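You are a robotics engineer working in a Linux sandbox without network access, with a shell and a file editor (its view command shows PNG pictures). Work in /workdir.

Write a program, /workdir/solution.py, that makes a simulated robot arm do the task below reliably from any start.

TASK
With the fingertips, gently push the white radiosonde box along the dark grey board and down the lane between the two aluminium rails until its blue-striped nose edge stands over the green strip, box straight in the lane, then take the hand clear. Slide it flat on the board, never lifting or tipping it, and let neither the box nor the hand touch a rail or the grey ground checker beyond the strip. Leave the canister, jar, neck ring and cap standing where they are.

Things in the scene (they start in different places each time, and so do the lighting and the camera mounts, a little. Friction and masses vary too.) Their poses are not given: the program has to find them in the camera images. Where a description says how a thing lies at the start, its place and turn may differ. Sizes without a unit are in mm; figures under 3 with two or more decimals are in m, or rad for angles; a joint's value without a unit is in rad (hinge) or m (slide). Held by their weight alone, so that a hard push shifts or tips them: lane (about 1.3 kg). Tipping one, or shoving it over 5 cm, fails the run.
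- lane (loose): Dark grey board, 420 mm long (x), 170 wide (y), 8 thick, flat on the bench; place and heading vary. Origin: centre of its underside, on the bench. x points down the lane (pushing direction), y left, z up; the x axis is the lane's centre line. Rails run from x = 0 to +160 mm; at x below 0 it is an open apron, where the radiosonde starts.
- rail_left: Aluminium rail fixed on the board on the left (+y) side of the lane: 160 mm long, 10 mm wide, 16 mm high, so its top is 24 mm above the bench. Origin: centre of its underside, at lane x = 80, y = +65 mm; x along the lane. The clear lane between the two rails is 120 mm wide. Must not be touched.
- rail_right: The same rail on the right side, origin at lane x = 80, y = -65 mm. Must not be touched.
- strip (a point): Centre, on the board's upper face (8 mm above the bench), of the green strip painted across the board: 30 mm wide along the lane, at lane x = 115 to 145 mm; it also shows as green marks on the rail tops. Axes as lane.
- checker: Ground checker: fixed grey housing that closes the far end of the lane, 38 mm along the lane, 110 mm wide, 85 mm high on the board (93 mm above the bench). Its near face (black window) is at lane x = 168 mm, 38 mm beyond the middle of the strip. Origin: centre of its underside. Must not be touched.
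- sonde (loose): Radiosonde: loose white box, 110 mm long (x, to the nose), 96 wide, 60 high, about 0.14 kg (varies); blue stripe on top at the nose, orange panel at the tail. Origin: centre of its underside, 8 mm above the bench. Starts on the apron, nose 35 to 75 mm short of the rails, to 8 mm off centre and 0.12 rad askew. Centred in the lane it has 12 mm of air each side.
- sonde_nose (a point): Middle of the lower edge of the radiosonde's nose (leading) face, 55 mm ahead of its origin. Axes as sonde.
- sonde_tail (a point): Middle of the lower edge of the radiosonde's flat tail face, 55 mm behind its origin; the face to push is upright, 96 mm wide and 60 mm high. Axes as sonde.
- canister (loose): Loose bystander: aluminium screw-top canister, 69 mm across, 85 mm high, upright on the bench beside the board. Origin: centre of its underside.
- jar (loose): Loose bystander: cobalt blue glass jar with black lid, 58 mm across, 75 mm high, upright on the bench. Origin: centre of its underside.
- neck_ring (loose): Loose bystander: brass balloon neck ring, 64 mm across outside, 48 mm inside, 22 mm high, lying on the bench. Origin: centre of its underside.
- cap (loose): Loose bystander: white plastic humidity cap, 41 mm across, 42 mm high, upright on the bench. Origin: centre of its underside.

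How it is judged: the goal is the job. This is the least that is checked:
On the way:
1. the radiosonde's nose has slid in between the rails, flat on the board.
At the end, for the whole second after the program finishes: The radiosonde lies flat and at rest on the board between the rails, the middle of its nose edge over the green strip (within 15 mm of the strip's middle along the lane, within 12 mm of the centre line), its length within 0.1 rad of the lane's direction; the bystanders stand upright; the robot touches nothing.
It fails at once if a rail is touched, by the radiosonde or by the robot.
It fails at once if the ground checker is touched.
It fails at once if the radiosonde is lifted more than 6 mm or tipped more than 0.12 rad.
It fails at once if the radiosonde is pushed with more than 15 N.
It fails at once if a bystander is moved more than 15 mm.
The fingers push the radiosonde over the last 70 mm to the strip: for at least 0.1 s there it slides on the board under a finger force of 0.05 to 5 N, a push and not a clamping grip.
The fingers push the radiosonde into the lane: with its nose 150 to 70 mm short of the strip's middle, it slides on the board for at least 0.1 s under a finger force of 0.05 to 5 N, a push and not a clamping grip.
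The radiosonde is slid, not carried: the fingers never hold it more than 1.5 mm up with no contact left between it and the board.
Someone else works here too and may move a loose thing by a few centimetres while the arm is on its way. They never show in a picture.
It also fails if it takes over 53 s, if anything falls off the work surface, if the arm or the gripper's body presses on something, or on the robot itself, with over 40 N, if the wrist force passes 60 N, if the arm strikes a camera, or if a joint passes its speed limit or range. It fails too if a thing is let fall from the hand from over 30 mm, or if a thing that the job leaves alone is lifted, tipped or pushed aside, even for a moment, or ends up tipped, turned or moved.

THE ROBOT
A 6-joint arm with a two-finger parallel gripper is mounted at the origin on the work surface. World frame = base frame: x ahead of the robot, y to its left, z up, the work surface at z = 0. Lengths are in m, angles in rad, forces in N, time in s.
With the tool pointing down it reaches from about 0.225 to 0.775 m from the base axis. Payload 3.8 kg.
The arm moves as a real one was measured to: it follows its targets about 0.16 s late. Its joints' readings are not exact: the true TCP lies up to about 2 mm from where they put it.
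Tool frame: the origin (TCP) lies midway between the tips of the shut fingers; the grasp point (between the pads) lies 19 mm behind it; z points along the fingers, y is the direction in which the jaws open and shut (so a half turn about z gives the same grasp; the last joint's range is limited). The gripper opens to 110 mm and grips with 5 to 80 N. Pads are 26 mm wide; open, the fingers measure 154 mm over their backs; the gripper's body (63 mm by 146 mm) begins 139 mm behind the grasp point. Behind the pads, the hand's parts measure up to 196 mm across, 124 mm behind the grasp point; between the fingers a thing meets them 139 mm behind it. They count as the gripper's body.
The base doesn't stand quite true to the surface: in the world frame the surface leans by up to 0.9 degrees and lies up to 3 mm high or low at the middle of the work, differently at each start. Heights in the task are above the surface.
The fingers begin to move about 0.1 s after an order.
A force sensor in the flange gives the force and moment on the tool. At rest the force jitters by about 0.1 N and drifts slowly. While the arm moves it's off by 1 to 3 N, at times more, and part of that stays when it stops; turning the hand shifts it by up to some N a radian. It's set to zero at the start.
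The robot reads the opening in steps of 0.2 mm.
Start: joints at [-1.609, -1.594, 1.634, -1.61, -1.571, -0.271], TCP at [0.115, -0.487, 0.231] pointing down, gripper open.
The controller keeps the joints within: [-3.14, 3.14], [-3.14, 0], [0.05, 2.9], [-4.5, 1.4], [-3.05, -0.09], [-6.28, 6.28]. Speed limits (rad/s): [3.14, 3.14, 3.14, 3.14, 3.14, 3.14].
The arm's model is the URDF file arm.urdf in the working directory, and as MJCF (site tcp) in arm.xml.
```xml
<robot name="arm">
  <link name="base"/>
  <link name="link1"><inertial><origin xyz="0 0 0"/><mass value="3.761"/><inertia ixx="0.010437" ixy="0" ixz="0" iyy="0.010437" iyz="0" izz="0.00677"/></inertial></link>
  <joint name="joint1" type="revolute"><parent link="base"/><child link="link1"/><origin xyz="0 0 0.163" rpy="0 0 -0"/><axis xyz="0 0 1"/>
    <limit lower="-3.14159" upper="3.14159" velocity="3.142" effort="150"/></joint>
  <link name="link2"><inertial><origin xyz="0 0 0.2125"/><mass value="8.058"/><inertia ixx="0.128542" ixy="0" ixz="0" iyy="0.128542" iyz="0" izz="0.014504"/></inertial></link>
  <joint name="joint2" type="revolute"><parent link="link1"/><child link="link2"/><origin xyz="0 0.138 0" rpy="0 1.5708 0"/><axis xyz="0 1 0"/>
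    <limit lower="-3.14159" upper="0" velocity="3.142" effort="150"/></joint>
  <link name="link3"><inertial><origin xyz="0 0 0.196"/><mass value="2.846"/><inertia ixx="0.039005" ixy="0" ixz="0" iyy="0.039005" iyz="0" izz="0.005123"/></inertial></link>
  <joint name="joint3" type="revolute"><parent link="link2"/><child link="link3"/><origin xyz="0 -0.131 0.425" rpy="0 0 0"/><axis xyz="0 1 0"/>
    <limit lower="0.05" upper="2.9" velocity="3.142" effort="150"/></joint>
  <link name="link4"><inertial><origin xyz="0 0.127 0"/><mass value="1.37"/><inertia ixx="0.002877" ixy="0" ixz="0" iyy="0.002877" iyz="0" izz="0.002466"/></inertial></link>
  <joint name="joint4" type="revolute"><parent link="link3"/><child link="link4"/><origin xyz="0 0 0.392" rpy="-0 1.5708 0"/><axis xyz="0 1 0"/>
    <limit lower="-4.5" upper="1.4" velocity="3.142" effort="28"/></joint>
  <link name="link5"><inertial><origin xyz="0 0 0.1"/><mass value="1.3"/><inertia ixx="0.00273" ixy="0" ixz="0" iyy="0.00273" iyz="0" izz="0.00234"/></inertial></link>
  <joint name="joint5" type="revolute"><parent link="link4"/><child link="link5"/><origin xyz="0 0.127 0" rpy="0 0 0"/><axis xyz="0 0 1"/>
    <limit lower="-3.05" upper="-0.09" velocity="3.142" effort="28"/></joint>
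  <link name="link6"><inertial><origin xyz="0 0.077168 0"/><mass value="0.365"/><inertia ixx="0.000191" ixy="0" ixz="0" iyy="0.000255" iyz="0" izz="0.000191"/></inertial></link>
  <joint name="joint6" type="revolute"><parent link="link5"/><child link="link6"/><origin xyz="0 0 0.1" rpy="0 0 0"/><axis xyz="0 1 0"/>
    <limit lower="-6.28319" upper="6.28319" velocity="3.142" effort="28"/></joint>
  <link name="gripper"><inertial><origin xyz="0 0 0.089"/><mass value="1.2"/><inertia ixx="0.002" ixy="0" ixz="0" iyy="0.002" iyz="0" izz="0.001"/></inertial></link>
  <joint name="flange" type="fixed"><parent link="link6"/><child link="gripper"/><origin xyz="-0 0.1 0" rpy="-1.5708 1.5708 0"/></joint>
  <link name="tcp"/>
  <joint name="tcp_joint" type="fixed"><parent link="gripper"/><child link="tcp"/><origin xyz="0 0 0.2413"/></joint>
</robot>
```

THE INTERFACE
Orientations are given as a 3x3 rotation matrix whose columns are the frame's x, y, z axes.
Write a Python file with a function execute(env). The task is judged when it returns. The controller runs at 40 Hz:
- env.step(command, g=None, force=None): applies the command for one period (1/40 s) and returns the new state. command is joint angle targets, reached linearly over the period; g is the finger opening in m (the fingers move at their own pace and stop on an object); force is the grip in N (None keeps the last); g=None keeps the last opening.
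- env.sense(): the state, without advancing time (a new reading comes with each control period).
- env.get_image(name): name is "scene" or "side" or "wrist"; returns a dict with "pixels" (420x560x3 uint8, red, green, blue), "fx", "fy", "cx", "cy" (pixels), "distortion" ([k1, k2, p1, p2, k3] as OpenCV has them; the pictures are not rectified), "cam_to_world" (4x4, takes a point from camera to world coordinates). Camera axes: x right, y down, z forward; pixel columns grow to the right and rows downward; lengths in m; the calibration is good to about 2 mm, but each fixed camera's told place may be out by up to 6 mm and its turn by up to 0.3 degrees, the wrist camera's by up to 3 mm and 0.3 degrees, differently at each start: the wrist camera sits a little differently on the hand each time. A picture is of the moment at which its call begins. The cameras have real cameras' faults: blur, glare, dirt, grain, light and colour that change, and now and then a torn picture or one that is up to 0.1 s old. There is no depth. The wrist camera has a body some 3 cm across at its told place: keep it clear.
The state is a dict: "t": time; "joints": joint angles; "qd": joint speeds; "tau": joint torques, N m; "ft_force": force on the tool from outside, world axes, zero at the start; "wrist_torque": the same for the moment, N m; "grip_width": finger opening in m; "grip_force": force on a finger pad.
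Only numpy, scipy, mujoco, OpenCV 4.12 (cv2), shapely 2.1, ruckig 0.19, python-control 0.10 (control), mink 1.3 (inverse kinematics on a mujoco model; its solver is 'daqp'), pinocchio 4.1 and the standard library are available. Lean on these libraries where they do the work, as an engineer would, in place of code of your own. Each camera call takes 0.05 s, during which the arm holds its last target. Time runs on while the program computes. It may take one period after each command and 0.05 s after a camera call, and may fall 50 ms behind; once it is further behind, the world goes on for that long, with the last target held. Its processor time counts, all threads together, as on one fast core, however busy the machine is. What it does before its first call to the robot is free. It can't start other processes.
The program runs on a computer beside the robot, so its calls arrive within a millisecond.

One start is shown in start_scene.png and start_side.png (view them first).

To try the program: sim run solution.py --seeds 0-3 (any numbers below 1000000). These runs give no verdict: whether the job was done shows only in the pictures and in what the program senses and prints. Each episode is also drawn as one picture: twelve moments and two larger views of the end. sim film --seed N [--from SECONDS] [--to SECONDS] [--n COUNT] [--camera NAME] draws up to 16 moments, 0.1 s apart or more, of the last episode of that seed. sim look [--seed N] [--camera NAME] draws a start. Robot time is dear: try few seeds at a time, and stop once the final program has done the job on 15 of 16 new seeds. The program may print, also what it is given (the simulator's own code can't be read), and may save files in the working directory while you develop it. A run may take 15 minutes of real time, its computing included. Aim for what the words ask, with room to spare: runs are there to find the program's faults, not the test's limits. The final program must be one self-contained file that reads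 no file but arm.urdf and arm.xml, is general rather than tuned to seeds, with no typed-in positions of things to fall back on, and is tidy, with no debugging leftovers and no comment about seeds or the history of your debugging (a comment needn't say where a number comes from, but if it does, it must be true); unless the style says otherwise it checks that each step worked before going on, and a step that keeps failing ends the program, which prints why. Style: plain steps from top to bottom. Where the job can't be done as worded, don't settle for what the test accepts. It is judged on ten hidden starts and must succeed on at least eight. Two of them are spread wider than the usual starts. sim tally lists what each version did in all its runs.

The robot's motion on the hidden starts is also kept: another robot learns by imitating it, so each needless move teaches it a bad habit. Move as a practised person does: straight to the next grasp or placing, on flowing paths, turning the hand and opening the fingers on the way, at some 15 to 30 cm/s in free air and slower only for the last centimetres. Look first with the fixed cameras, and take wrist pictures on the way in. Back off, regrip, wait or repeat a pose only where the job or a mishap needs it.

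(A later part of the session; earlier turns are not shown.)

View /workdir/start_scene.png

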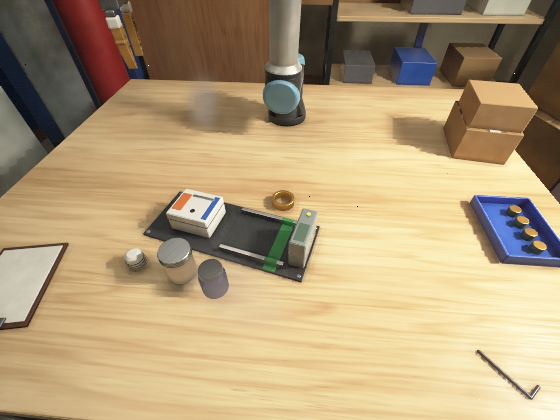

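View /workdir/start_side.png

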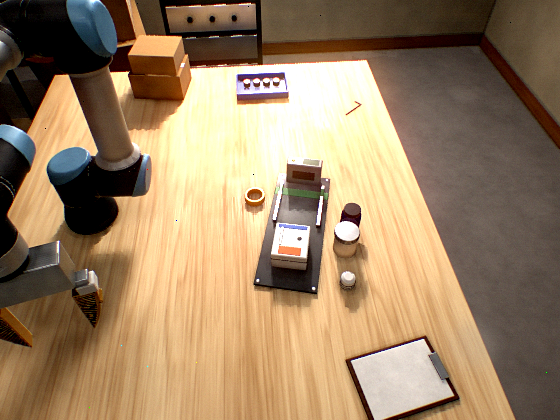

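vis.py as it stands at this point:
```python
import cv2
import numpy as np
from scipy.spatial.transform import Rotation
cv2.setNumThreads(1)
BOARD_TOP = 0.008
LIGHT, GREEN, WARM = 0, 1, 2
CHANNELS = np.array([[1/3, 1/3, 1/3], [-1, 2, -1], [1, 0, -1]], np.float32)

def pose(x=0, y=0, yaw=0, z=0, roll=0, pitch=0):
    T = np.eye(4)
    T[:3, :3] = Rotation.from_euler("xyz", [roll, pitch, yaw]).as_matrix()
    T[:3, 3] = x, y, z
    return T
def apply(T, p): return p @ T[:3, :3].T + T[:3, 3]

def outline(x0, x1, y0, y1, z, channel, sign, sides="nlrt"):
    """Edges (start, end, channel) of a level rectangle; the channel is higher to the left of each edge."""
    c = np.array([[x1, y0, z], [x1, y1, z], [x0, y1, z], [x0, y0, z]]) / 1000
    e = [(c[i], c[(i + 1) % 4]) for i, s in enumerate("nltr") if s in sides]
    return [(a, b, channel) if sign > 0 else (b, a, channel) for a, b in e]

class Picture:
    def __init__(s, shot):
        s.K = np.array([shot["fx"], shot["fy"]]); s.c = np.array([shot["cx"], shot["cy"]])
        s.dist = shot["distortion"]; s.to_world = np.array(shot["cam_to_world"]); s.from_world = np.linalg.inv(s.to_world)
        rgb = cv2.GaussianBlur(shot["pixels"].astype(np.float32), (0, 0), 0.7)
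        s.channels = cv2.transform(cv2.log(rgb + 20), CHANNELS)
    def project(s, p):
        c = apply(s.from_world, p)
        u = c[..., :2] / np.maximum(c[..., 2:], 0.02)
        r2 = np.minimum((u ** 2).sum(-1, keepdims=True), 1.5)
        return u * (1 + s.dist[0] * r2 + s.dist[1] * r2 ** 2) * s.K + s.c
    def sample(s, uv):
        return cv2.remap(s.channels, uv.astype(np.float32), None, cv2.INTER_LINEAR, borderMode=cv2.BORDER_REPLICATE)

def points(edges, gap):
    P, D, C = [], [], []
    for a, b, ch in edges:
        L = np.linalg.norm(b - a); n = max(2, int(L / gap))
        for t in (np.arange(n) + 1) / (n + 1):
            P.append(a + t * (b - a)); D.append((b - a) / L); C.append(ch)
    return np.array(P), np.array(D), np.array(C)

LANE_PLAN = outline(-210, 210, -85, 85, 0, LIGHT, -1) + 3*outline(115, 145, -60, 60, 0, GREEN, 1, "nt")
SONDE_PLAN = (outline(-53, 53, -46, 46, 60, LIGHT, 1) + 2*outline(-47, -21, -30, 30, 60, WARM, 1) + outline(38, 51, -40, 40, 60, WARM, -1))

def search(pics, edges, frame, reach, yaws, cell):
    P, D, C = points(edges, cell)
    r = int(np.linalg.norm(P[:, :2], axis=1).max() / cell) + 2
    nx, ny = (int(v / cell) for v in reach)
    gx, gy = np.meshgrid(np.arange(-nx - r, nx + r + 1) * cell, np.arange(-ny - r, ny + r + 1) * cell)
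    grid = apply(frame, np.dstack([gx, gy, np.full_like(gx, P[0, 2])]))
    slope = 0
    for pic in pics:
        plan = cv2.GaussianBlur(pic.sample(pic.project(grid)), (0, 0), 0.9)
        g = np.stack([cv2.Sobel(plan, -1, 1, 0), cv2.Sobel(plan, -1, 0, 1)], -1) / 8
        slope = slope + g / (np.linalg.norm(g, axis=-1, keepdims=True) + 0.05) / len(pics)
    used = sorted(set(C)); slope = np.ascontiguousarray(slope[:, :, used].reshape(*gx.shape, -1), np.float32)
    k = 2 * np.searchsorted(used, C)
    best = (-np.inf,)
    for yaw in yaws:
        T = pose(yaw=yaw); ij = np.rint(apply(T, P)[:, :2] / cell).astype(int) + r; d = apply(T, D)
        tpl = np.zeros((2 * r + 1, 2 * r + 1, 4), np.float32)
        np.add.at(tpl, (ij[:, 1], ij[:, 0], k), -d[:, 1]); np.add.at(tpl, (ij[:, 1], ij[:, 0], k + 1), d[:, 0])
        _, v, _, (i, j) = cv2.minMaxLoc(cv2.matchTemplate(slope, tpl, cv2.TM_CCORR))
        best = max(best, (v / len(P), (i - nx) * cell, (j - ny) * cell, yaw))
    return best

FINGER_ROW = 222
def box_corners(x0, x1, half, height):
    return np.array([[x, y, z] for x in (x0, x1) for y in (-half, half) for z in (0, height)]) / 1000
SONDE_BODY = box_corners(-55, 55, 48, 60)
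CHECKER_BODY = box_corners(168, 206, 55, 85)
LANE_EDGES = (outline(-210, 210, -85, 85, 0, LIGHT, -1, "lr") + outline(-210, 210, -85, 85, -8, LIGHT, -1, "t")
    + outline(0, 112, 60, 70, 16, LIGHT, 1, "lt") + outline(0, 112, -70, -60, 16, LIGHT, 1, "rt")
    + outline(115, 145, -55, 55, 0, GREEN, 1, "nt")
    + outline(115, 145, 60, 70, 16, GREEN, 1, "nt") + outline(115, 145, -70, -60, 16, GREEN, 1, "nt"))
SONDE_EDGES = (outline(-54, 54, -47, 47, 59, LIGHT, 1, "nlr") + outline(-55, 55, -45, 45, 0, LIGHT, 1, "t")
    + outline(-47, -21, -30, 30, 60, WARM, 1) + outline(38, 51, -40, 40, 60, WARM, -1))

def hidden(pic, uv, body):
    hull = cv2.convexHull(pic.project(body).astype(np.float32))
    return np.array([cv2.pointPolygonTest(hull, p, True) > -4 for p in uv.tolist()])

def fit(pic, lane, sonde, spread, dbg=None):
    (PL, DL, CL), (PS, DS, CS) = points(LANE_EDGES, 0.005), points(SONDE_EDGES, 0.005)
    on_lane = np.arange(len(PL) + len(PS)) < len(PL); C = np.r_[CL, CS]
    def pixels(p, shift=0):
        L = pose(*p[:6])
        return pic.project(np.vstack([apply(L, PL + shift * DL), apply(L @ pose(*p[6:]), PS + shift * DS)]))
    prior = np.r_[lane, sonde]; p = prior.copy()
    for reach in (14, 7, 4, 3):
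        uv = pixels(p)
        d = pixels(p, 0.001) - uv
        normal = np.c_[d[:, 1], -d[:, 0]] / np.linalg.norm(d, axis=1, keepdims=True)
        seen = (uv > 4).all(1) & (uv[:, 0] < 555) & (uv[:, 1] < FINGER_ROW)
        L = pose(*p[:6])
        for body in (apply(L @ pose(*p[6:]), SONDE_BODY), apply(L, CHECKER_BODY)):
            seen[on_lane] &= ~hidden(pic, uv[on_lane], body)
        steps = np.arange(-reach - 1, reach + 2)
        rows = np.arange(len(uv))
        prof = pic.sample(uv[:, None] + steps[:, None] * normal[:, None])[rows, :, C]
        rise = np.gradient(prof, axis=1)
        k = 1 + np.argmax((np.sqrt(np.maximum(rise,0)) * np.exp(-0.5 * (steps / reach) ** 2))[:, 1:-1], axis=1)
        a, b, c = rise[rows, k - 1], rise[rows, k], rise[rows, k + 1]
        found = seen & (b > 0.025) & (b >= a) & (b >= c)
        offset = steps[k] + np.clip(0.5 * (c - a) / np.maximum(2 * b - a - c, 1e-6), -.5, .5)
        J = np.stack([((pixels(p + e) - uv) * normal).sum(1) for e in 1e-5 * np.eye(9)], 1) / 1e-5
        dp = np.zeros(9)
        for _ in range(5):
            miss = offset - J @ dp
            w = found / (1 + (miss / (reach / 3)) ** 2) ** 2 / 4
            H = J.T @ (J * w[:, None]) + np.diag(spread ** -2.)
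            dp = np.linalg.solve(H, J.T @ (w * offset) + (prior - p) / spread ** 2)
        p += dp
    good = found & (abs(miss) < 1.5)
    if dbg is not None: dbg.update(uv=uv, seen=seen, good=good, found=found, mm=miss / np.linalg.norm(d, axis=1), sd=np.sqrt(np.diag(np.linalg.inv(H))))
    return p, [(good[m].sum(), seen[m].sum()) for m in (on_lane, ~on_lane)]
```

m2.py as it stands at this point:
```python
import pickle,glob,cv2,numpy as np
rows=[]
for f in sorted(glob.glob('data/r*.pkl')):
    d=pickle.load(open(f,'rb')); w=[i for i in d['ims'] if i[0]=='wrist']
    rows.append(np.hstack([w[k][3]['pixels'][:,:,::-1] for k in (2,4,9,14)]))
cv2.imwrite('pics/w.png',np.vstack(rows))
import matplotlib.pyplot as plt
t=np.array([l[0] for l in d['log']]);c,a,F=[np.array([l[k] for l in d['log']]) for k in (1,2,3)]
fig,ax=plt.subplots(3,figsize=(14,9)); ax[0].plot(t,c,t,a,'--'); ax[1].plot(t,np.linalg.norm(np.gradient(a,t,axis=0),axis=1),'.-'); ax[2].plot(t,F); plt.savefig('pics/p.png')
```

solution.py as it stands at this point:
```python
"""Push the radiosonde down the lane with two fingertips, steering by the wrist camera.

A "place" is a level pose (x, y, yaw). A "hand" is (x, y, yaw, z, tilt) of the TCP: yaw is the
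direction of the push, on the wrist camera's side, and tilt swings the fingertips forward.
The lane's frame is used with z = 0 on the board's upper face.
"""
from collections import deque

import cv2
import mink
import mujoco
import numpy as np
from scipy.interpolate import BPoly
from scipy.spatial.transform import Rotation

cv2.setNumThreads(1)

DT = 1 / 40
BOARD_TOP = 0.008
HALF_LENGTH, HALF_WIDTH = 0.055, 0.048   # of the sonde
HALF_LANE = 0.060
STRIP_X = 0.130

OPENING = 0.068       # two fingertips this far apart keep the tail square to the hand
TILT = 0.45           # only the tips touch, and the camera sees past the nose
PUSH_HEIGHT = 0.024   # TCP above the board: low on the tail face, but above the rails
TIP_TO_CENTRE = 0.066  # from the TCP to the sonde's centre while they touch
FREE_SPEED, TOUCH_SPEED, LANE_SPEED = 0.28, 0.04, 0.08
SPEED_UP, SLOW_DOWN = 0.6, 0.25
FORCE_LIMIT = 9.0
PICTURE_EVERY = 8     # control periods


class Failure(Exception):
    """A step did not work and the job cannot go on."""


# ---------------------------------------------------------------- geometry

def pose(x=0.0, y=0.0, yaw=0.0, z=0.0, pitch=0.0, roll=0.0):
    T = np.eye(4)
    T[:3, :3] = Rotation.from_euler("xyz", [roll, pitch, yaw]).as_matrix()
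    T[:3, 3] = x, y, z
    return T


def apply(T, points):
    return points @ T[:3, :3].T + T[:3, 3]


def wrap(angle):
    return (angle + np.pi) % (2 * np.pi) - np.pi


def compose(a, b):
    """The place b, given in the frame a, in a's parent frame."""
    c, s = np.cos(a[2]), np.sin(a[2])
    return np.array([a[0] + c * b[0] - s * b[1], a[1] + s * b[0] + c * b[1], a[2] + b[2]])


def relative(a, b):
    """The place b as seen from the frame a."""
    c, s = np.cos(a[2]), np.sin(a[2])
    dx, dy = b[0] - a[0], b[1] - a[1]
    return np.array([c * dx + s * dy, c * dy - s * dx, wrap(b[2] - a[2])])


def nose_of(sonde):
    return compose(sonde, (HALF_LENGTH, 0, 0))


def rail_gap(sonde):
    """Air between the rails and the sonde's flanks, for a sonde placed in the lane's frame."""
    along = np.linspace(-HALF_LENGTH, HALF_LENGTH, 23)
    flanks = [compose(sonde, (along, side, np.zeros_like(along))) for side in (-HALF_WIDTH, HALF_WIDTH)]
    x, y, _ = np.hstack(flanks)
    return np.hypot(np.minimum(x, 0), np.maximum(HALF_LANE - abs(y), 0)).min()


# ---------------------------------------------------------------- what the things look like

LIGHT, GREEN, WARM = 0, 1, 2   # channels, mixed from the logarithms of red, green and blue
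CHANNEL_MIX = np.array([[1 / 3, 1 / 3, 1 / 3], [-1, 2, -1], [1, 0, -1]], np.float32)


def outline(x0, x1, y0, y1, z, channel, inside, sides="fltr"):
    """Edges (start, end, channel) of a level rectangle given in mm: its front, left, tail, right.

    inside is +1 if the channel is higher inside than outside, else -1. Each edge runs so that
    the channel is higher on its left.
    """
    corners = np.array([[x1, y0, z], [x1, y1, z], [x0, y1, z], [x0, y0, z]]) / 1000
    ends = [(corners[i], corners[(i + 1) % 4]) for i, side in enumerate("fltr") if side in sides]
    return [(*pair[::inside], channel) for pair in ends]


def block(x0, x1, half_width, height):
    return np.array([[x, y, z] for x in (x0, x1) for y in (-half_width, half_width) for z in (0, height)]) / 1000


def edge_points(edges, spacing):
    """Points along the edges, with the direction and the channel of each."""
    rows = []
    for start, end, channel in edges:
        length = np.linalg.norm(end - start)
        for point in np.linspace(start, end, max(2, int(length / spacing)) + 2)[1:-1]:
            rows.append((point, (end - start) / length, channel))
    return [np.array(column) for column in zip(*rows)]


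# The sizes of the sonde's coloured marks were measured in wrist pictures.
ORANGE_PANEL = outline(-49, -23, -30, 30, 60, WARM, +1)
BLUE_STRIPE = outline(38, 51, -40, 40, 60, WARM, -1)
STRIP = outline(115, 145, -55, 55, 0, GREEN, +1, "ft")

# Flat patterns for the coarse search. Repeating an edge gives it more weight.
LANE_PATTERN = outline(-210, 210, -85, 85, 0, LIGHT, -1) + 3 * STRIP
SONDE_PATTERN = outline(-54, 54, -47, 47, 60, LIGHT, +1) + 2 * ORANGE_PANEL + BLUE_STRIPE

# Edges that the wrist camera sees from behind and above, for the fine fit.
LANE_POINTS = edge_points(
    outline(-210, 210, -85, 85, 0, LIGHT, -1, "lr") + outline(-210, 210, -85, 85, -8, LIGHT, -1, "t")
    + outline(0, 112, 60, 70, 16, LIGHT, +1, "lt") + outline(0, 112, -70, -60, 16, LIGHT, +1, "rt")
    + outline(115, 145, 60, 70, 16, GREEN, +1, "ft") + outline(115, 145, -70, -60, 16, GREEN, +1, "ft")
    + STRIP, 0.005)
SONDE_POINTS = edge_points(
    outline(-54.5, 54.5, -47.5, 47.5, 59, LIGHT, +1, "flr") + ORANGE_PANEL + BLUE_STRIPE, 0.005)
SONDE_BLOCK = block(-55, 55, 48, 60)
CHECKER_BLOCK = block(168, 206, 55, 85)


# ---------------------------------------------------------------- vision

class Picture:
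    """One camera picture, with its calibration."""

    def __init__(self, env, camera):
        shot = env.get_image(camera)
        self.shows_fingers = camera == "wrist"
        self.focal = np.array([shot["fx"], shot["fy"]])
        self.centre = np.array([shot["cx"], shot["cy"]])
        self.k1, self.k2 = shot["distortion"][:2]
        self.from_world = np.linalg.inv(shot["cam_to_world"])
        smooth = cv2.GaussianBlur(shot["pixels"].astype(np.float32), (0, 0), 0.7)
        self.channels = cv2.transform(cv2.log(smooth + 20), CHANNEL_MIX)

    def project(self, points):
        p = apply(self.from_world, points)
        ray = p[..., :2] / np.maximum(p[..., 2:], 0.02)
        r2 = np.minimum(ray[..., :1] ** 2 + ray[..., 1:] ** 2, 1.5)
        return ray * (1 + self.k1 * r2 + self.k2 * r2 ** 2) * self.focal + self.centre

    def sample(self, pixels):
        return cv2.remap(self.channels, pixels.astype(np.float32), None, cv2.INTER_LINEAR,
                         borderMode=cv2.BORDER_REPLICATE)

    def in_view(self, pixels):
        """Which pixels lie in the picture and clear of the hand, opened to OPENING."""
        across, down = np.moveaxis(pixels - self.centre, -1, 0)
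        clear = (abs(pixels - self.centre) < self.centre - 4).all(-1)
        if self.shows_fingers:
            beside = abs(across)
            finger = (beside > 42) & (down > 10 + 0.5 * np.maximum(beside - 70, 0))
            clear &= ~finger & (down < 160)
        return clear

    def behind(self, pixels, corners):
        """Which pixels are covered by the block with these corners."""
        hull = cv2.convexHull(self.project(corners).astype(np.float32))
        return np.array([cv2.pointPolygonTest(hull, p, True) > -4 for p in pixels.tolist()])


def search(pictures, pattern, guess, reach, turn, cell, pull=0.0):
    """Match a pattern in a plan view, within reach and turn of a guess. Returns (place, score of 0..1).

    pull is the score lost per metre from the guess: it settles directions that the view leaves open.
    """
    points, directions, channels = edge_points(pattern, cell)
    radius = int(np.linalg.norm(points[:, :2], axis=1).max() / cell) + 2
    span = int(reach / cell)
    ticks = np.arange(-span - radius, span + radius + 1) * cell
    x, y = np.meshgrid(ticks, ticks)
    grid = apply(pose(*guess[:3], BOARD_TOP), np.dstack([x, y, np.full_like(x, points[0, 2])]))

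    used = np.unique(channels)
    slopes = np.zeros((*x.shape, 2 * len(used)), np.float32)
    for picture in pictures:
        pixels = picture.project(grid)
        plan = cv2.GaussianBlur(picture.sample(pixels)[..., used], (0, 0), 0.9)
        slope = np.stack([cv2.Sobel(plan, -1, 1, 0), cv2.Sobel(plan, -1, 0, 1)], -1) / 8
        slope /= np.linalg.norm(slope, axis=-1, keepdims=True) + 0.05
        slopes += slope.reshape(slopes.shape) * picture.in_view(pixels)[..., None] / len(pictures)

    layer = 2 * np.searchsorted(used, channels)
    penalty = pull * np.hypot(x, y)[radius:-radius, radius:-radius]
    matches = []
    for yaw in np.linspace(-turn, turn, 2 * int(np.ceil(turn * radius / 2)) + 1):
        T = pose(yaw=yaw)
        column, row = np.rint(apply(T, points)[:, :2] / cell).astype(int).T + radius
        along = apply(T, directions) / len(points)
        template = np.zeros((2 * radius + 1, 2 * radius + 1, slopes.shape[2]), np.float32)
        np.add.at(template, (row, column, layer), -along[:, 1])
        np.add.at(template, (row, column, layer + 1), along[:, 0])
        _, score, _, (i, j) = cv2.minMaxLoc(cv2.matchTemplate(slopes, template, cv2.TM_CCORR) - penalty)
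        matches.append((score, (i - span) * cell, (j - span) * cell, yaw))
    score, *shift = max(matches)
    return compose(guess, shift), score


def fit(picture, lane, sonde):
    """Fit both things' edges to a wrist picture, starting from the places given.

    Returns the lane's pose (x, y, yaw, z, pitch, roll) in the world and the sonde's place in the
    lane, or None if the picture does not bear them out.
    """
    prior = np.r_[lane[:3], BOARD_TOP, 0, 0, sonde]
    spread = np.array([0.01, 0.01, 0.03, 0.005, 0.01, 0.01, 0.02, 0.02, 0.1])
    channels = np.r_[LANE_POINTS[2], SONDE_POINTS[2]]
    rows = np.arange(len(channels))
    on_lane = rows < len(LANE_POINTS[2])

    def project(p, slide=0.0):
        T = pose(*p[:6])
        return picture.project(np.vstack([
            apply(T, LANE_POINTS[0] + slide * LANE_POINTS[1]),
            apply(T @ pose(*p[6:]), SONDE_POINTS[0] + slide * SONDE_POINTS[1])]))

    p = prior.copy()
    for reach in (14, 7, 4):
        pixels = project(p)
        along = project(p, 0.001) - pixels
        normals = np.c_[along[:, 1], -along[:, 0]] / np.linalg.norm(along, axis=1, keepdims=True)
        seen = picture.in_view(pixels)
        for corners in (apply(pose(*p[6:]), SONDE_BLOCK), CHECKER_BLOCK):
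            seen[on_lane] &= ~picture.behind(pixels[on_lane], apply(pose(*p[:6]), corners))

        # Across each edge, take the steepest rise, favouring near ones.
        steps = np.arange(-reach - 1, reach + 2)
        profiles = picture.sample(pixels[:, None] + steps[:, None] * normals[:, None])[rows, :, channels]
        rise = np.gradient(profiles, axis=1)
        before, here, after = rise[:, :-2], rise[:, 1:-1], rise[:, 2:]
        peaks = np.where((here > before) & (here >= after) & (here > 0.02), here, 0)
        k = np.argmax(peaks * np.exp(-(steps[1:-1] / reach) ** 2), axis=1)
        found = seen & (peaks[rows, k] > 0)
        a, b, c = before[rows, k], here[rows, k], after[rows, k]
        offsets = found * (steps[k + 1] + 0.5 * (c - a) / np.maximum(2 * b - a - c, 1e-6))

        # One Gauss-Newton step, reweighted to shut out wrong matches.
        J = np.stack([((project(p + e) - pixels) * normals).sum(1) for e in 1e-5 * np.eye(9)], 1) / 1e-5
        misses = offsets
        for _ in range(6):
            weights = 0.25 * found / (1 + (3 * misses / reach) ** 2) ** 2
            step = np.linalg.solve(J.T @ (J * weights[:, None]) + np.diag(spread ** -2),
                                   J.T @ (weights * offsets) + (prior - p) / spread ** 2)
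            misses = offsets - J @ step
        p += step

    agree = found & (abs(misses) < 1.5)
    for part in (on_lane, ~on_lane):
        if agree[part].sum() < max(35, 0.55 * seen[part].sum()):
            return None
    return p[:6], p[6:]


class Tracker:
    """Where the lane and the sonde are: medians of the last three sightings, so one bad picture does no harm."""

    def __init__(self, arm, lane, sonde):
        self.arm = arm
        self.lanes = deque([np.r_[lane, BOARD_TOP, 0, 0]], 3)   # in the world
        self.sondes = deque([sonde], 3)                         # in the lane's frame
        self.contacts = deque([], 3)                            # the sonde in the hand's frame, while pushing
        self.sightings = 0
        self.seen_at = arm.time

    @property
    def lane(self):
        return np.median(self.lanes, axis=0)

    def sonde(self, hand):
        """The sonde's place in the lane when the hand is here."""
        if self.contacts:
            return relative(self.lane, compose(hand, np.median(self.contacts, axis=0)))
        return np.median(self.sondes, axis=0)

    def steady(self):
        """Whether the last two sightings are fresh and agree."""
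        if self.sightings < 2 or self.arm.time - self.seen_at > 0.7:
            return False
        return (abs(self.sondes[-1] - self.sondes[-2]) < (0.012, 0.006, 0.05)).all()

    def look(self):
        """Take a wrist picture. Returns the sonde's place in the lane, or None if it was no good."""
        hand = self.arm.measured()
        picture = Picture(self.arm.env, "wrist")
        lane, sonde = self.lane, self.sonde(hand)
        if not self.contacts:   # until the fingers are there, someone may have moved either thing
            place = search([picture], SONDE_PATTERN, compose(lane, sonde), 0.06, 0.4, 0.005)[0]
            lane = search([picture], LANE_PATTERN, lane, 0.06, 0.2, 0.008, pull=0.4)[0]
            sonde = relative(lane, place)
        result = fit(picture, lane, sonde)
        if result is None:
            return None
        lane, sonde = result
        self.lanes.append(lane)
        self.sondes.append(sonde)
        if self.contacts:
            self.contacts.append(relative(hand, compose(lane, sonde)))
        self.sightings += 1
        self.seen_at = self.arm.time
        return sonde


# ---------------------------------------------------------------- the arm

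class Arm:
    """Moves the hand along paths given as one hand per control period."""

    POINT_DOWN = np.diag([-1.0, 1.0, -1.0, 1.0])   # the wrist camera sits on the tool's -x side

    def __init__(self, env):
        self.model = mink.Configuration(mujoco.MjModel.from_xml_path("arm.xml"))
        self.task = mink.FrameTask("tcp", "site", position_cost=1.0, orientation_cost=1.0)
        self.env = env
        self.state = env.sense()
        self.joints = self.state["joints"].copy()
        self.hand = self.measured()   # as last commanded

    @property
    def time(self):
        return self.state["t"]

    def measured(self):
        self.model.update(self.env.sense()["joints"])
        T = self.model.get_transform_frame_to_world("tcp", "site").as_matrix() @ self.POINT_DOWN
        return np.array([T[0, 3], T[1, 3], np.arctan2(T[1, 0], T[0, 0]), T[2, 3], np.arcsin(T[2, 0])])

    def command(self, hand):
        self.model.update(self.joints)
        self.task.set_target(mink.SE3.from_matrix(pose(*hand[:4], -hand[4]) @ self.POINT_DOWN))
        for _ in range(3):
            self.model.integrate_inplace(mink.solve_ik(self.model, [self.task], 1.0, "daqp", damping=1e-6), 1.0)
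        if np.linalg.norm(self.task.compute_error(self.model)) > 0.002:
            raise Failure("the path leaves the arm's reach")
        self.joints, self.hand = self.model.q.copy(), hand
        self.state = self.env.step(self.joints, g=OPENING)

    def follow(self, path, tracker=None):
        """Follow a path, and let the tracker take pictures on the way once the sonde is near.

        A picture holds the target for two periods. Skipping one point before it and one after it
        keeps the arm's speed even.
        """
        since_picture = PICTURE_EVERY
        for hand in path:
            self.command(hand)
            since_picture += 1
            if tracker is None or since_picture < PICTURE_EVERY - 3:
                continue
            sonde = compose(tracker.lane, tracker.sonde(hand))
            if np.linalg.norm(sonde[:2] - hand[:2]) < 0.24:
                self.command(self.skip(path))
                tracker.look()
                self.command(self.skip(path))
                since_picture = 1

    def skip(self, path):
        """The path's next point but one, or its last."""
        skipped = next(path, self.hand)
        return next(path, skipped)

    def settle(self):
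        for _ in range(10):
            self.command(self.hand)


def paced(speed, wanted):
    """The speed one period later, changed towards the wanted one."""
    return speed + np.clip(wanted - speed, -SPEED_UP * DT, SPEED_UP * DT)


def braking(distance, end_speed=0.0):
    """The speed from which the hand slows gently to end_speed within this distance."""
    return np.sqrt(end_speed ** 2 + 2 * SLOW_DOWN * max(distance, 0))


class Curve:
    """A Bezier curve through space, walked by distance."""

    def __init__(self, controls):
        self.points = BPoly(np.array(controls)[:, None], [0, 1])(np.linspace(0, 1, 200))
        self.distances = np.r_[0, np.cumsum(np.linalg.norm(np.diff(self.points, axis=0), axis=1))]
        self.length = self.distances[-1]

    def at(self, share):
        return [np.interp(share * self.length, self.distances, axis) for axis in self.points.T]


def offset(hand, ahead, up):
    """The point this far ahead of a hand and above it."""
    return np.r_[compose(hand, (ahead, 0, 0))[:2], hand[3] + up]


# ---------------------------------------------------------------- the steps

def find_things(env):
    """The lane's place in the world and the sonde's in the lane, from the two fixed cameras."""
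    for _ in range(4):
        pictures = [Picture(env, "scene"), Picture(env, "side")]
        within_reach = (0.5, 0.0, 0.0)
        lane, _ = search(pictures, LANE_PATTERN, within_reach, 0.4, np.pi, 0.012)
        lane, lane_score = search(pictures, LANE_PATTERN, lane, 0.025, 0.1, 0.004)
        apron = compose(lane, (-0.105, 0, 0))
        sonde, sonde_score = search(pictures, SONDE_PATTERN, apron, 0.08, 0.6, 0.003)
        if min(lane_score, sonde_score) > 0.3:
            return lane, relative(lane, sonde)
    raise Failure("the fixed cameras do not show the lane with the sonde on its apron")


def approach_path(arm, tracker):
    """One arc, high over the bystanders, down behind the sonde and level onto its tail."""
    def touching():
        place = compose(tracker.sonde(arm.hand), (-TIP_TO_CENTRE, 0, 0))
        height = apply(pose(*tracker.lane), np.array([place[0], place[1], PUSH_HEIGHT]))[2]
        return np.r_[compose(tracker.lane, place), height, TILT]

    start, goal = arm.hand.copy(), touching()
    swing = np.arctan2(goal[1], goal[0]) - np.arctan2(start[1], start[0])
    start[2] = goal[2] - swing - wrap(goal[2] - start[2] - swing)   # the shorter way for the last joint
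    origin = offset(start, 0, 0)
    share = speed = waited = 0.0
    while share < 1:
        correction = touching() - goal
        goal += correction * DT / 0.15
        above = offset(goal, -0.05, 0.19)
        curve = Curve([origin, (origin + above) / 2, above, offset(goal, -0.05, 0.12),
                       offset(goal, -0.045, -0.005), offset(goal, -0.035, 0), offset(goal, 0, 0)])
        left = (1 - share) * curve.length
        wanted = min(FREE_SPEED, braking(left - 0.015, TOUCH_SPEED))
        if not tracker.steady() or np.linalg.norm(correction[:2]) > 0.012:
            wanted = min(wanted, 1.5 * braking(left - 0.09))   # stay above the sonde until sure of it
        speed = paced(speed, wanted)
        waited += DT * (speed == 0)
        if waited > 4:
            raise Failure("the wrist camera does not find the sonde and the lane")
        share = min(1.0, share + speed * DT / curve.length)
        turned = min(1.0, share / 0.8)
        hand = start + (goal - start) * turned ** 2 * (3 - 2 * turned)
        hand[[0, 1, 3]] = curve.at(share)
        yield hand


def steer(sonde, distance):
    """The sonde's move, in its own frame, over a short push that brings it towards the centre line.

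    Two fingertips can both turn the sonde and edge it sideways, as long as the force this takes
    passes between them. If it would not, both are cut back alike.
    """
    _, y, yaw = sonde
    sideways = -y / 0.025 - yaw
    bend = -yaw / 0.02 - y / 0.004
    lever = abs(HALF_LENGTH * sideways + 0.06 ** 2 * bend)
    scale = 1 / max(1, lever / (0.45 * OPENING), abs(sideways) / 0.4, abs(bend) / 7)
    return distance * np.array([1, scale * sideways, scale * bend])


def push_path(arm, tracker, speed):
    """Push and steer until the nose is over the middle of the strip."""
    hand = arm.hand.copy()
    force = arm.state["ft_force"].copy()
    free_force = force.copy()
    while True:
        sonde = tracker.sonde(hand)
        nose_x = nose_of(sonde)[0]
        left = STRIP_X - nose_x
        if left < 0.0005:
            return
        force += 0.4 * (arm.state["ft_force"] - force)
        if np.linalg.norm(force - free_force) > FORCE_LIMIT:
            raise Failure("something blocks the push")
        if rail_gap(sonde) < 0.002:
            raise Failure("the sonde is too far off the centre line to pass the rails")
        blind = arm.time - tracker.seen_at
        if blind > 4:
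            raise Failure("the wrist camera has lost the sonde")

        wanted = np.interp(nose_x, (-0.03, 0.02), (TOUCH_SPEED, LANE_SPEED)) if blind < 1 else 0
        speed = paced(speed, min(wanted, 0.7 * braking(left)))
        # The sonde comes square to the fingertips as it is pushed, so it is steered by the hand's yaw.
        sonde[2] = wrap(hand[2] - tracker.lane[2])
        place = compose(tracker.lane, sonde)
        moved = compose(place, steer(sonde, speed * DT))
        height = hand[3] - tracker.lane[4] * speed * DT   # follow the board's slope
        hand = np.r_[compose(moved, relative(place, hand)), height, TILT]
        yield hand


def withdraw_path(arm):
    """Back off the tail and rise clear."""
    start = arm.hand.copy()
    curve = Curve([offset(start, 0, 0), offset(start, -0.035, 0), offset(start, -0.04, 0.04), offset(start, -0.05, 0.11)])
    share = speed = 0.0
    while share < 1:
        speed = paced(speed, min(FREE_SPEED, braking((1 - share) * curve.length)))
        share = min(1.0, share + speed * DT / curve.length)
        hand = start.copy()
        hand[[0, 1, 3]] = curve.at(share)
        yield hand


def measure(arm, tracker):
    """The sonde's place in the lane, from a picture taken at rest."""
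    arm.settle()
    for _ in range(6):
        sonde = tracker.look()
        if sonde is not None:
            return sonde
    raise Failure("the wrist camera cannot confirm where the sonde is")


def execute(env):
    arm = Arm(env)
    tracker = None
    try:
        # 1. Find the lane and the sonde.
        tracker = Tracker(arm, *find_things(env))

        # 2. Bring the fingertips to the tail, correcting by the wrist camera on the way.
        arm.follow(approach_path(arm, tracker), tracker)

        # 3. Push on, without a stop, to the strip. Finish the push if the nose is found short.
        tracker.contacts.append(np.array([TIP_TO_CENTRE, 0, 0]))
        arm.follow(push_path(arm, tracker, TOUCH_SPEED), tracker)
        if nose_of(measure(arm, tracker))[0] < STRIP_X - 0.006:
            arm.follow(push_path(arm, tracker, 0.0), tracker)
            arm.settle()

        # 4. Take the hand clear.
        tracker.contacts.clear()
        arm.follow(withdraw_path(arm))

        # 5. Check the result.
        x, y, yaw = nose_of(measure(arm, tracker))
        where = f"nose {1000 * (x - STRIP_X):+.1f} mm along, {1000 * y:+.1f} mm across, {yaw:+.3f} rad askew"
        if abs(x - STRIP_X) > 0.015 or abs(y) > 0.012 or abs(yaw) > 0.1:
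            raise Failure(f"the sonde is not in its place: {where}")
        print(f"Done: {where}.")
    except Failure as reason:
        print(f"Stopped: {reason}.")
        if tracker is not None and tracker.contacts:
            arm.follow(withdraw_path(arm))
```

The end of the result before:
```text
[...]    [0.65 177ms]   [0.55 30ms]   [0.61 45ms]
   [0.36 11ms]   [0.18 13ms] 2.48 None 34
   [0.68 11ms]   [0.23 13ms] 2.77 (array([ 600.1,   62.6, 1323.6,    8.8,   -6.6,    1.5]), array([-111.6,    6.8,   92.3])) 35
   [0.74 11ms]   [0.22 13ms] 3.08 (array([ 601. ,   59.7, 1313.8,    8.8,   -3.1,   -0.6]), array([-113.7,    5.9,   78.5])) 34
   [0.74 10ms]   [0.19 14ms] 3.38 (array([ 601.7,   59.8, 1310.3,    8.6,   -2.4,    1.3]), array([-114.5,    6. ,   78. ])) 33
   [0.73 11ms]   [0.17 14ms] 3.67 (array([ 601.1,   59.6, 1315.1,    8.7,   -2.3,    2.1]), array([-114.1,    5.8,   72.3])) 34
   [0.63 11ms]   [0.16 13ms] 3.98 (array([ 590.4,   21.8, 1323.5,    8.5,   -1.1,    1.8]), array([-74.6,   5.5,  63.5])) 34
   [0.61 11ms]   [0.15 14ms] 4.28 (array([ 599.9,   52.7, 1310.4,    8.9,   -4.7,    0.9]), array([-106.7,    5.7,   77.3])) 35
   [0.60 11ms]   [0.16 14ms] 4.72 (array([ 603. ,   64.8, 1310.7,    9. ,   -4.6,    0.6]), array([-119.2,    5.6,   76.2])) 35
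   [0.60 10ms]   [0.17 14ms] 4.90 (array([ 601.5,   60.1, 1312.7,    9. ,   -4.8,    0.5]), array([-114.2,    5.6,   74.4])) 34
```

```bash
cd /workdir; python - <<'E'
s=open('solution.py').read()
a=s.index("LANE_POINTS = edge_points("); b=s.index("SONDE_POINTS =")
s=s[:a]+'''CROSS_EDGES = (
    outline(0, 160, 60, 70, 16, LIGHT, +1, "t") + outline(0, 160, -70, -60, 16, LIGHT, +1, "t")
    + outline(115, 145, 60, 70, 16, GREEN, +1, "ft") + outline(115, 145, -70, -60, 16, GREEN, +1, "ft")
    + STRIP)
LONG_EDGES = (
    outline(-210, 210, -85, 85, 0, LIGHT, -1, "lr")
    + outline(0, 112, -70, 70, 16, LIGHT, +1, "lr"))
CROSS_POINTS = edge_points(CROSS_EDGES, 0.003)
LANE_POINTS = edge_points(CROSS_EDGES + LONG_EDGES, 0.005)
'''+s[b:]
a=s.index("    def behind("); b=s.index("def search(")
s=s[:a]+'''    def shows_lane(self, pixels, lane, sonde):
        """Which pixels are in view and covered by neither the sonde nor the checker."""
        covered = np.zeros(self.channels.shape[:2], np.uint8)
        for corners in (apply(pose(*sonde), SONDE_BLOCK), CHECKER_BLOCK):
            hull = cv2.convexHull(self.project(apply(pose(*lane), corners)).astype(np.int32))
            cv2.fillConvexPoly(covered, hull, 1)
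            cv2.polylines(covered, [hull], True, 1, thickness=8)
        column, row = np.moveaxis(np.clip(pixels, 0, 2 * self.centre - 50).astype(int), -1, 0)
        return self.in_view(pixels) & (covered[row, column] == 0)


'''.replace("2 * self.centre - 50","np.array(covered.shape[::-1]) - 1")+s[b:]
s=s.replace('''def fit(picture''','''def slide(picture, lane, sonde):
    """How far the lane must slide along itself for its rail ends and strip to match a wrist picture."""
    points, directions, channels = CROSS_POINTS
    shifts = np.arange(-50, 51) * 0.001
    pixels = picture.project(apply(pose(*lane), points[:, None] + np.outer(shifts, (1, 0, 0))))
    profiles = picture.sample(pixels)[np.arange(len(points)), :, channels]
    rise = -directions[:, 1:2] * (profiles[:, 4:] - profiles[:, :-4])
    seen = picture.shows_lane(pixels, lane, sonde)
    scores = (np.clip(rise - 0.1, 0, 0.6) * (seen[:, 4:] & seen[:, :-4])).sum(0) * (1 - 8 * abs(shifts[2:-2]))
    return shifts[2 + scores.argmax()] if scores.max() > 1 else 0.0


def fit(picture''')
s=s.replace('''    prior = np.r_[lane[:3], BOARD_TOP, 0, 0, sonde]
''','''    prior = np.r_[lane, sonde]
''')
s=s.replace('''        for corners in (apply(pose(*p[6:]), SONDE_BLOCK), CHECKER_BLOCK):
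            seen[on_lane] &= ~picture.behind(pixels[on_lane], apply(pose(*p[:6]), corners))
''','''        seen[on_lane] = picture.shows_lane(pixels[on_lane], p[:6], p[6:])
''')
s=s.replace("def project(p, slide=0.0)","def project(p, onward=0.0)").replace("+ slide * ","+ onward * ")
s=s.replace('''    Returns the lane's pose (x, y, yaw, z, pitch, roll) in the world and the sonde's place in the
    lane, or None if the picture does not bear them out.''','''    The lane is (x, y, yaw, z, pitch, roll) in the world, the sonde a place in the lane. Returns
    both, or None if the picture does not bear them out.''').replace("starting from the places given","starting from the poses given")
s=s.replace('''        self.lanes = deque([np.r_[lane, BOARD_TOP, 0, 0]], 3)   # in the world
        self.sondes = deque([sonde], 3)                         # in the lane's frame
        self.contacts = deque([], 3)                            # the sonde in the hand's frame, while pushing''','''        self.lanes = deque([np.r_[lane, BOARD_TOP, 0, 0]], 3)
        self.sondes = deque([sonde], 3)
        self.contacts = deque([], 3)   # the sonde in the hand's frame, while it is being pushed''')
s=s.replace('''        """The sonde's place in the lane when the hand is here."""
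        if self.contacts:
            return relative(self.lane, compose(hand, np.median(self.contacts, axis=0)))''','''        """The sonde's place in the world when the hand is here."""
        if self.contacts:
            return compose(hand, np.median(self.contacts, axis=0))''')
s=s.replace("(0.012, 0.006, 0.05)","(0.008, 0.008, 0.05)")
a=s.index("        lane, sonde = self.lane, self.sonde(hand)"); b=s.index("        self.sightings += 1")
s=s[:a]+'''        lane, place = self.lane, self.sonde(hand)
        if not self.contacts:   # until the fingers are there, someone may have moved either thing
            place = search([picture], SONDE_PATTERN, place, 0.06, 0.4, 0.005)[0]
            lane = search([picture], LANE_PATTERN, lane, 0.06, 0.2, 0.008, pull=0.4)[0]
        lane = np.r_[lane[:3], BOARD_TOP, 0, 0]
        lane[:3] = compose(lane, (slide(picture, lane, relative(lane, place)), 0, 0))
        result = fit(picture, lane, relative(lane, place))
        if result is None:
            return None
        lane, sonde = result
        self.lanes.append(lane)
        self.sondes.append(compose(lane, sonde))
        if self.contacts:
            self.contacts.append(relative(hand, self.sondes[-1]))
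'''+s[b:]
s=s.replace('''            sonde = compose(tracker.lane, tracker.sonde(hand))
            if np.linalg.norm(sonde[:2] - hand[:2]) < 0.24:''','''            if np.linalg.norm(tracker.sonde(hand)[:2] - hand[:2]) < 0.24:''')
s=s.replace("return lane, relative(lane, sonde)","return lane, sonde").replace("The lane's place in the world and the sonde's in the lane, from","The places of the lane and the sonde in the world, from")
s=s.replace('''        height = apply(pose(*tracker.lane), np.array([place[0], place[1], PUSH_HEIGHT]))[2]
        return np.r_[compose(tracker.lane, place), height, TILT]''','''        x, y, _ = relative(tracker.lane, place)
        return np.r_[place, apply(pose(*tracker.lane), np.array([x, y, PUSH_HEIGHT]))[2], TILT]''')
s=s.replace("        sonde = tracker.sonde(hand)\n        nose_x","        sonde = relative(tracker.lane, tracker.sonde(hand))\n        nose_x")
open('solution.py','w').write(s)
E
cat > off2.py <<'E'
import solution as S, numpy as np, pickle, glob, time
np.set_printoptions(suppress=True,linewidth=200,precision=1)
class Env:
    def __init__(s,d): s.d=d
    def get_image(s,n): return s.d[n]
rng=np.random.default_rng(0)
for f in sorted(glob.glob('data/r*.pkl')):
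    d=pickle.load(open(f,'rb')); l,s=S.find_things(Env(dict(scene=d['shots'][0],side=d['shots'][1]))); print(f)
    class A: env=None; time=0; measured=lambda s:np.zeros(5)
    tr=S.Tracker(A(),l,s)
    for n,t,T,shot in [i for i in d['ims'] if i[0]=='wrist'][2:]:
        A.env=Env(dict(wrist=shot)); r=tr.look()
        if r is None: print('none'); continue
        pic=S.Picture(A.env,'wrist'); out=[]
        for e in (-.03,-.012,0,.012,.03):
            L=np.r_[S.compose(tr.lanes[-1],(e,0,0)),.008,0,0]; sl=S.slide(pic,L,S.relative(L,tr.sondes[-1])); out.append('  . ' if sl==0 else '%4.0f'%((sl+e)*1e3))
        print(' %.2f'%t,tr.lanes[-1]*1e3,r*1e3,*out)
E
OMP_NUM_THREADS=1 python off2.py
```

```text
data/r15737.pkl
 2.79 [ 520.3   99.1 1826.     7.2   -2.9   -0.2] [-91.7  -3.6 -28.1]    0    0   .     0    0
 3.09 [ 521.7   98.  1817.7    6.    -1.     1.9] [-94.4  -2.9 -32.8]    0    0   .     0    0
 3.39 [ 522.3   98.1 1812.7    6.1    0.7    5.5] [-95.2  -2.6 -31.5]   -1   -1   -1   -1   -1
 3.69 [ 522.5   98.5 1811.8    6.3    1.4    5.7] [-95.5  -2.6 -32.3]   -2   -2   -1   -1   -1
 3.99 [ 524.6   90.5 1811.5    6.5    1.     3.5] [-87.2  -2.8 -31.1]   .    .    .    .    . 
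 4.29 [ 524.5   91.4 1811.3    6.7    0.5    4.1] [-88.1  -2.7 -30.7]   .    .    .    .    . 
 4.74 [ 524.2   92.4 1811.3    6.9   -0.6    3.8] [-89.1  -2.7 -30.5]   .    .    .    .    . 
 4.92 [ 524.2   92.4 1811.3    6.9   -0.7    3.8] [-89.   -2.8 -30.5]   .    .    .    .    . 
 5.37 [ 524.    92.4 1811.2    7.2   -3.2    5.5] [-88.7  -2.6 -31.1]   .    .    .    .    . 
 5.82 [ 522.3   98.5 1810.2    7.2   -2.9    8.1] [-95.1  -2.4 -30.5]   -1   -1   .     0    0
 6.27 [ 521.6   99.3 1809.7    7.    -1.4    7.1] [-83.2  -4.1 -45.8]   -1   -1   .     0    0
 6.72 [ 521.4   98.5 1809.4    7.    -1.4    7.2] [-65.8  -5.1 -46.2]   -2   -2   .     1    1
 7.17 [ 534.3   43.7 1809.7    6.9   -1.3    7.6] [ 12.2  -6.4 -45.9]   .    .    .    55   55
 7.62 [ 520.7   98.  1809.6    6.9   -1.4    8.7] [-22.2  -7.6 -45.2]   -1   -1   .     1    1
 8.07 [ 520.3   98.1 1809.9    6.9   -2.8   10.5] [ -2.4  -8.6 -45. ]    0    0   .     0    0
 8.52 [ 519.6   99.1 1809.8    6.9   -3.2   10.5] [ 16.4  -9.8 -44.7]   -1   -1   -1   -1   -1
 8.97 [ 519.2   98.9 1810.2    6.9   -3.2   10.1] [ 36.7 -10.4 -35.5]   -2   -1   -1    0    0
 9.67 [ 519.    98.  1811.     6.8   -2.9    9. ] [ 62.9 -11.2 -22.5]    0    0   .     0   72
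 11.12 [ 519.    97.1 1810.9    7.2   -2.1    5.8] [ 63.7 -11.3 -22.7]    0    0   .     0    1
data/r18181.pkl
 2.81 [ 637.   -64.7 1370.4    6.6   -0.4   -2.4] [-127.7   -4.1 -111.6]   -3   -3   -3   -3   -3
 3.11 [ 637.4  -65.8 1363.7    6.4   -3.4    1. ] [-129.    -3.9 -112.7]   -2   -2   -2   -2   -2
 3.41 [ 638.9  -65.9 1357.     4.3   -2.6    3.7] [-128.1   -3.2 -108.4]   .    .    .    .    . 
 3.71 [ 639.4  -65.1 1356.3    4.2   -2.2    4.6] [-128.8   -3.1 -106.8]   .    .    .    .    . 
 4.01 [ 639.2  -64.6 1360.     4.2   -2.9    3.4] [-129.    -3.1 -109.9]   .    .    .    .    . 
 4.31 [ 639.4  -63.9 1359.3    4.6   -4.1    2.8] [-129.6   -3.2 -108.9]   .    .    .    .    . 
 4.76 [ 639.5  -63.4 1359.7    4.5   -4.     2.9] [-130.1   -3.2 -109.3]   .    .    .    .    . 
 4.93 [ 639.7  -62.8 1359.6    4.5   -3.8    2.9] [-130.7   -3.2 -109.2]   .    .    .    .    . 
 5.38 [ 638.   -70.  1359.     5.    -7.6    3.8] [-122.8   -3.1 -109.1]   .    .    .    .    . 
 5.83 [ 639.4  -63.  1357.1    5.4   -9.5    5.7] [-129.3   -2.7 -100.8]   .    .    .    .    . 
 6.28 [ 638.6  -65.  1356.6    5.4  -11.     6.9] [-111.2    3.7   12.6]   -2   -2   -2   -2   -2
 6.73 [ 638.1  -65.1 1358.5    5.4  -10.6    6.7] [-94.5   4.4  21.1]   -1   -1   -1   -1   -1
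 7.18 [ 637.7  -65.3 1358.7    5.5  -10.2    5.7] [-71.    4.4  20. ]   -3   -3   .     0    0
 7.63 [ 625.7 -118.9 1357.6    5.   -10.     5.2] [ 4.   4.3 20. ]   .    .    .    52   52
 8.08 [ 636.9  -64.9 1356.9    5.5   -9.8    4.6] [-31.1   4.2  19.9]   -2   -2   .     0    0
 8.53 [ 636.6  -64.2 1356.3    5.5  -10.9    3.9] [-13.3   4.1  20. ]   -3   -3   -3   -3   -3
 8.98 [ 636.3  -63.8 1356.4    5.4  -10.9    4.8] [ 8.1  4.2 20.4]    0    0   .     0    0
 9.43 [ 636.1  -62.8 1356.4    5.4  -11.     6.2] [25.5  4.3 21.3]   -1   -1   -1   -1   -1
none
 10.43 [ 634.7  -65.9 1357.8    5.3  -11.5    5.9] [67.7  4.5 23.6]   .    .    .    .    74
 11.88 [ 634.6  -64.7 1358.6    6.    -7.3    3.7] [66.4  4.3 24.3]    0    0   .     0    0
data/r33845.pkl
 2.80 [ 586.3  -38.5 1442.4   11.8   -2.2   -0.4] [-88.4   1.8 -22.2]    2    2    2    3    3
 3.10 [ 586.2  -38.1 1444.1    9.9    2.5    5.3] [-90.6   1.1 -36.5]    1    1    1    1    1
 3.40 [ 586.6  -38.5 1442.5    9.8    4.2    8.7] [-90.6   1.2 -38.4]    1    1    1    1    1
 3.70 [ 587.   -38.3 1441.8   10.     4.5   11. ] [-90.7   1.2 -38.9]    1    1    1    1    1
 4.00 [ 586.8  -39.8 1441.8   10.4    3.7    4.6] [-89.2   0.7 -38.8]   .    .    .    .    . 
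 4.30 [ 585.8  -48.  1441.8   10.6    3.1    4.9] [-80.8   0.7 -38.5]   .    .    .    .    . 
 4.75 [ 585.9  -47.3 1442.1   10.6    3.1    4.6] [-81.6   0.7 -39.3]   .    .    .    .    . 
 4.92 [ 586.2  -45.  1441.6   10.6    2.7    4.6] [-83.9   0.7 -38.9]   .    .    .    .    . 
 5.38 [ 587.   -38.  1441.1   11.1   -1.6   10.2] [-90.4   1.1 -39.8]    2    2    2    2    2
 5.83 [ 586.5  -38.7 1442.4   10.9    0.1    9.4] [-87.4   2.  -15.8]    3    3    3    3    3
 6.28 [ 586.2  -38.8 1442.1   10.9    0.7    8.7] [-69.    4.8  32.5]    1    1    1    2    2
 6.72 [ 577.3 -104.3 1441.7   11.     1.1    9.8] [17.1  5.1 32.2]   .    .    .    .    67
 7.17 [ 585.5  -38.7 1441.6   11.     0.4    9.4] [-29.    5.3  31.1]    1    1    1    2    2
 7.62 [ 585.4  -38.1 1441.7   11.    -0.5   10.3] [-13.3   5.5  30.3]    1    1    1    1    1
 8.07 [ 585.1  -37.5 1440.9   10.9   -1.3   12.3] [ 9.9  5.9 31.4]    3    3    3    3    3
 8.53 [ 584.9  -36.5 1440.7   10.9   -0.9   13.9] [29.   6.2 32. ]    0    2    2    2    2
 8.97 [ 584.5  -37.9 1442.2   10.9   -0.8   12.6] [50.4  6.4 32.3]    2    2    2    2    2
 9.60 [ 584.1  -38.2 1442.5   11.     1.8   12.6] [71.6  6.7 32.7]    1    1    1    1    1
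 11.05 [ 583.5  -38.6 1442.4   10.7    1.1    7.4] [72.4  6.3 32.6]    1    1    1    1    1
data/r55541.pkl
 2.77 [ 599.2   59.4 1323.7    8.8   -6.4    1.3] [-108.3    6.7   92.4]   .    .    .    .    . 
 3.08 [ 602.    64.8 1316.3    8.9   -3.3   -0.7] [-118.9    5.9   75.7]    0    0   .     1    1
 3.38 [ 600.5   56.6 1313.1    8.6   -2.2    1.2] [-111.1    5.9   75.1]   .    .    .    .    . 
 3.67 [ 601.2   59.1 1313.2    8.7   -2.9    2.2] [-113.6    5.8   74.1]   .    .    .    .    . 
 3.98 [ 599.4   51.4 1311.4    8.9   -4.8    2. ] [-105.3    5.8   75.6]   .    .    .    .    . 
 4.28 [ 600.8   56.6 1311.3    8.9   -4.4    0.7] [-110.7    5.6   76.1]   .    .    .    .    . 
 4.72 [ 600.8   56.6 1310.9    9.    -5.1    0.5] [-110.7    5.6   76.2]   .    .    .    .    . 
 4.90 [ 600.8   56.5 1311.     9.    -5.     0.5] [-110.7    5.6   76.1]   .    .    .    .    . 
 5.35 [ 600.7   56.6 1311.3    9.6   -8.8    1.7] [-110.3    5.7   75.3]   .    .    .    .    . 
 5.80 [ 600.9   59.1 1312.6    9.6   -7.2    0.5] [-111.3    5.4   67. ]    5    5    5    5    5
 6.25 [ 602.2   64.1 1311.7    9.9   -6.7    3.2] [-97.2   4.8  44.7]    1    1    1    2    2
 6.70 [ 601.9   63.8 1310.4   10.    -7.5    1.7] [-76.8   5.2  45.4]    0    0   .     2    2
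 7.15 [ 587.2    9.8 1310.3    9.5   -8.3    2.7] [-0.7  5.7 46.1]   .    .    .    56   56
 7.60 [ 601.3   63.9 1311.3   10.1   -8.8    3.9] [-36.6   6.3  46.1]    0    0   .     2    2
 8.05 [ 601.    63.8 1311.8   10.2   -8.1    3.9] [-18.2   6.8  45.5]    0    0   .     2    2
 8.50 [ 601.1   64.9 1312.8   10.3   -6.8    5.1] [ 2.3  7.5 43.7]    2    2    2    2    2
 8.95 [ 601.1   65.9 1312.5   10.4   -7.8    4.1] [21.4  7.9 43.2]    0    3    3    3    3
 9.40 [ 600.6   65.6 1311.6   10.2   -9.9    3.8] [42.   8.3 44.6]    0    4    4    4    4
 9.85 [ 600.1   64.6 1312.    10.4   -9.9    1.9] [63.   8.7 43.6]    2    2    2    2    2
 10.22 [ 600.    64.3 1312.1   10.6   -7.     1.5] [71.7  8.9 42.8]    2    2    2    2    2
 11.68 [ 599.7   63.8 1313.    11.1   -5.7    2. ] [71.9  9.  44.4]    1    2    2    2    2
```

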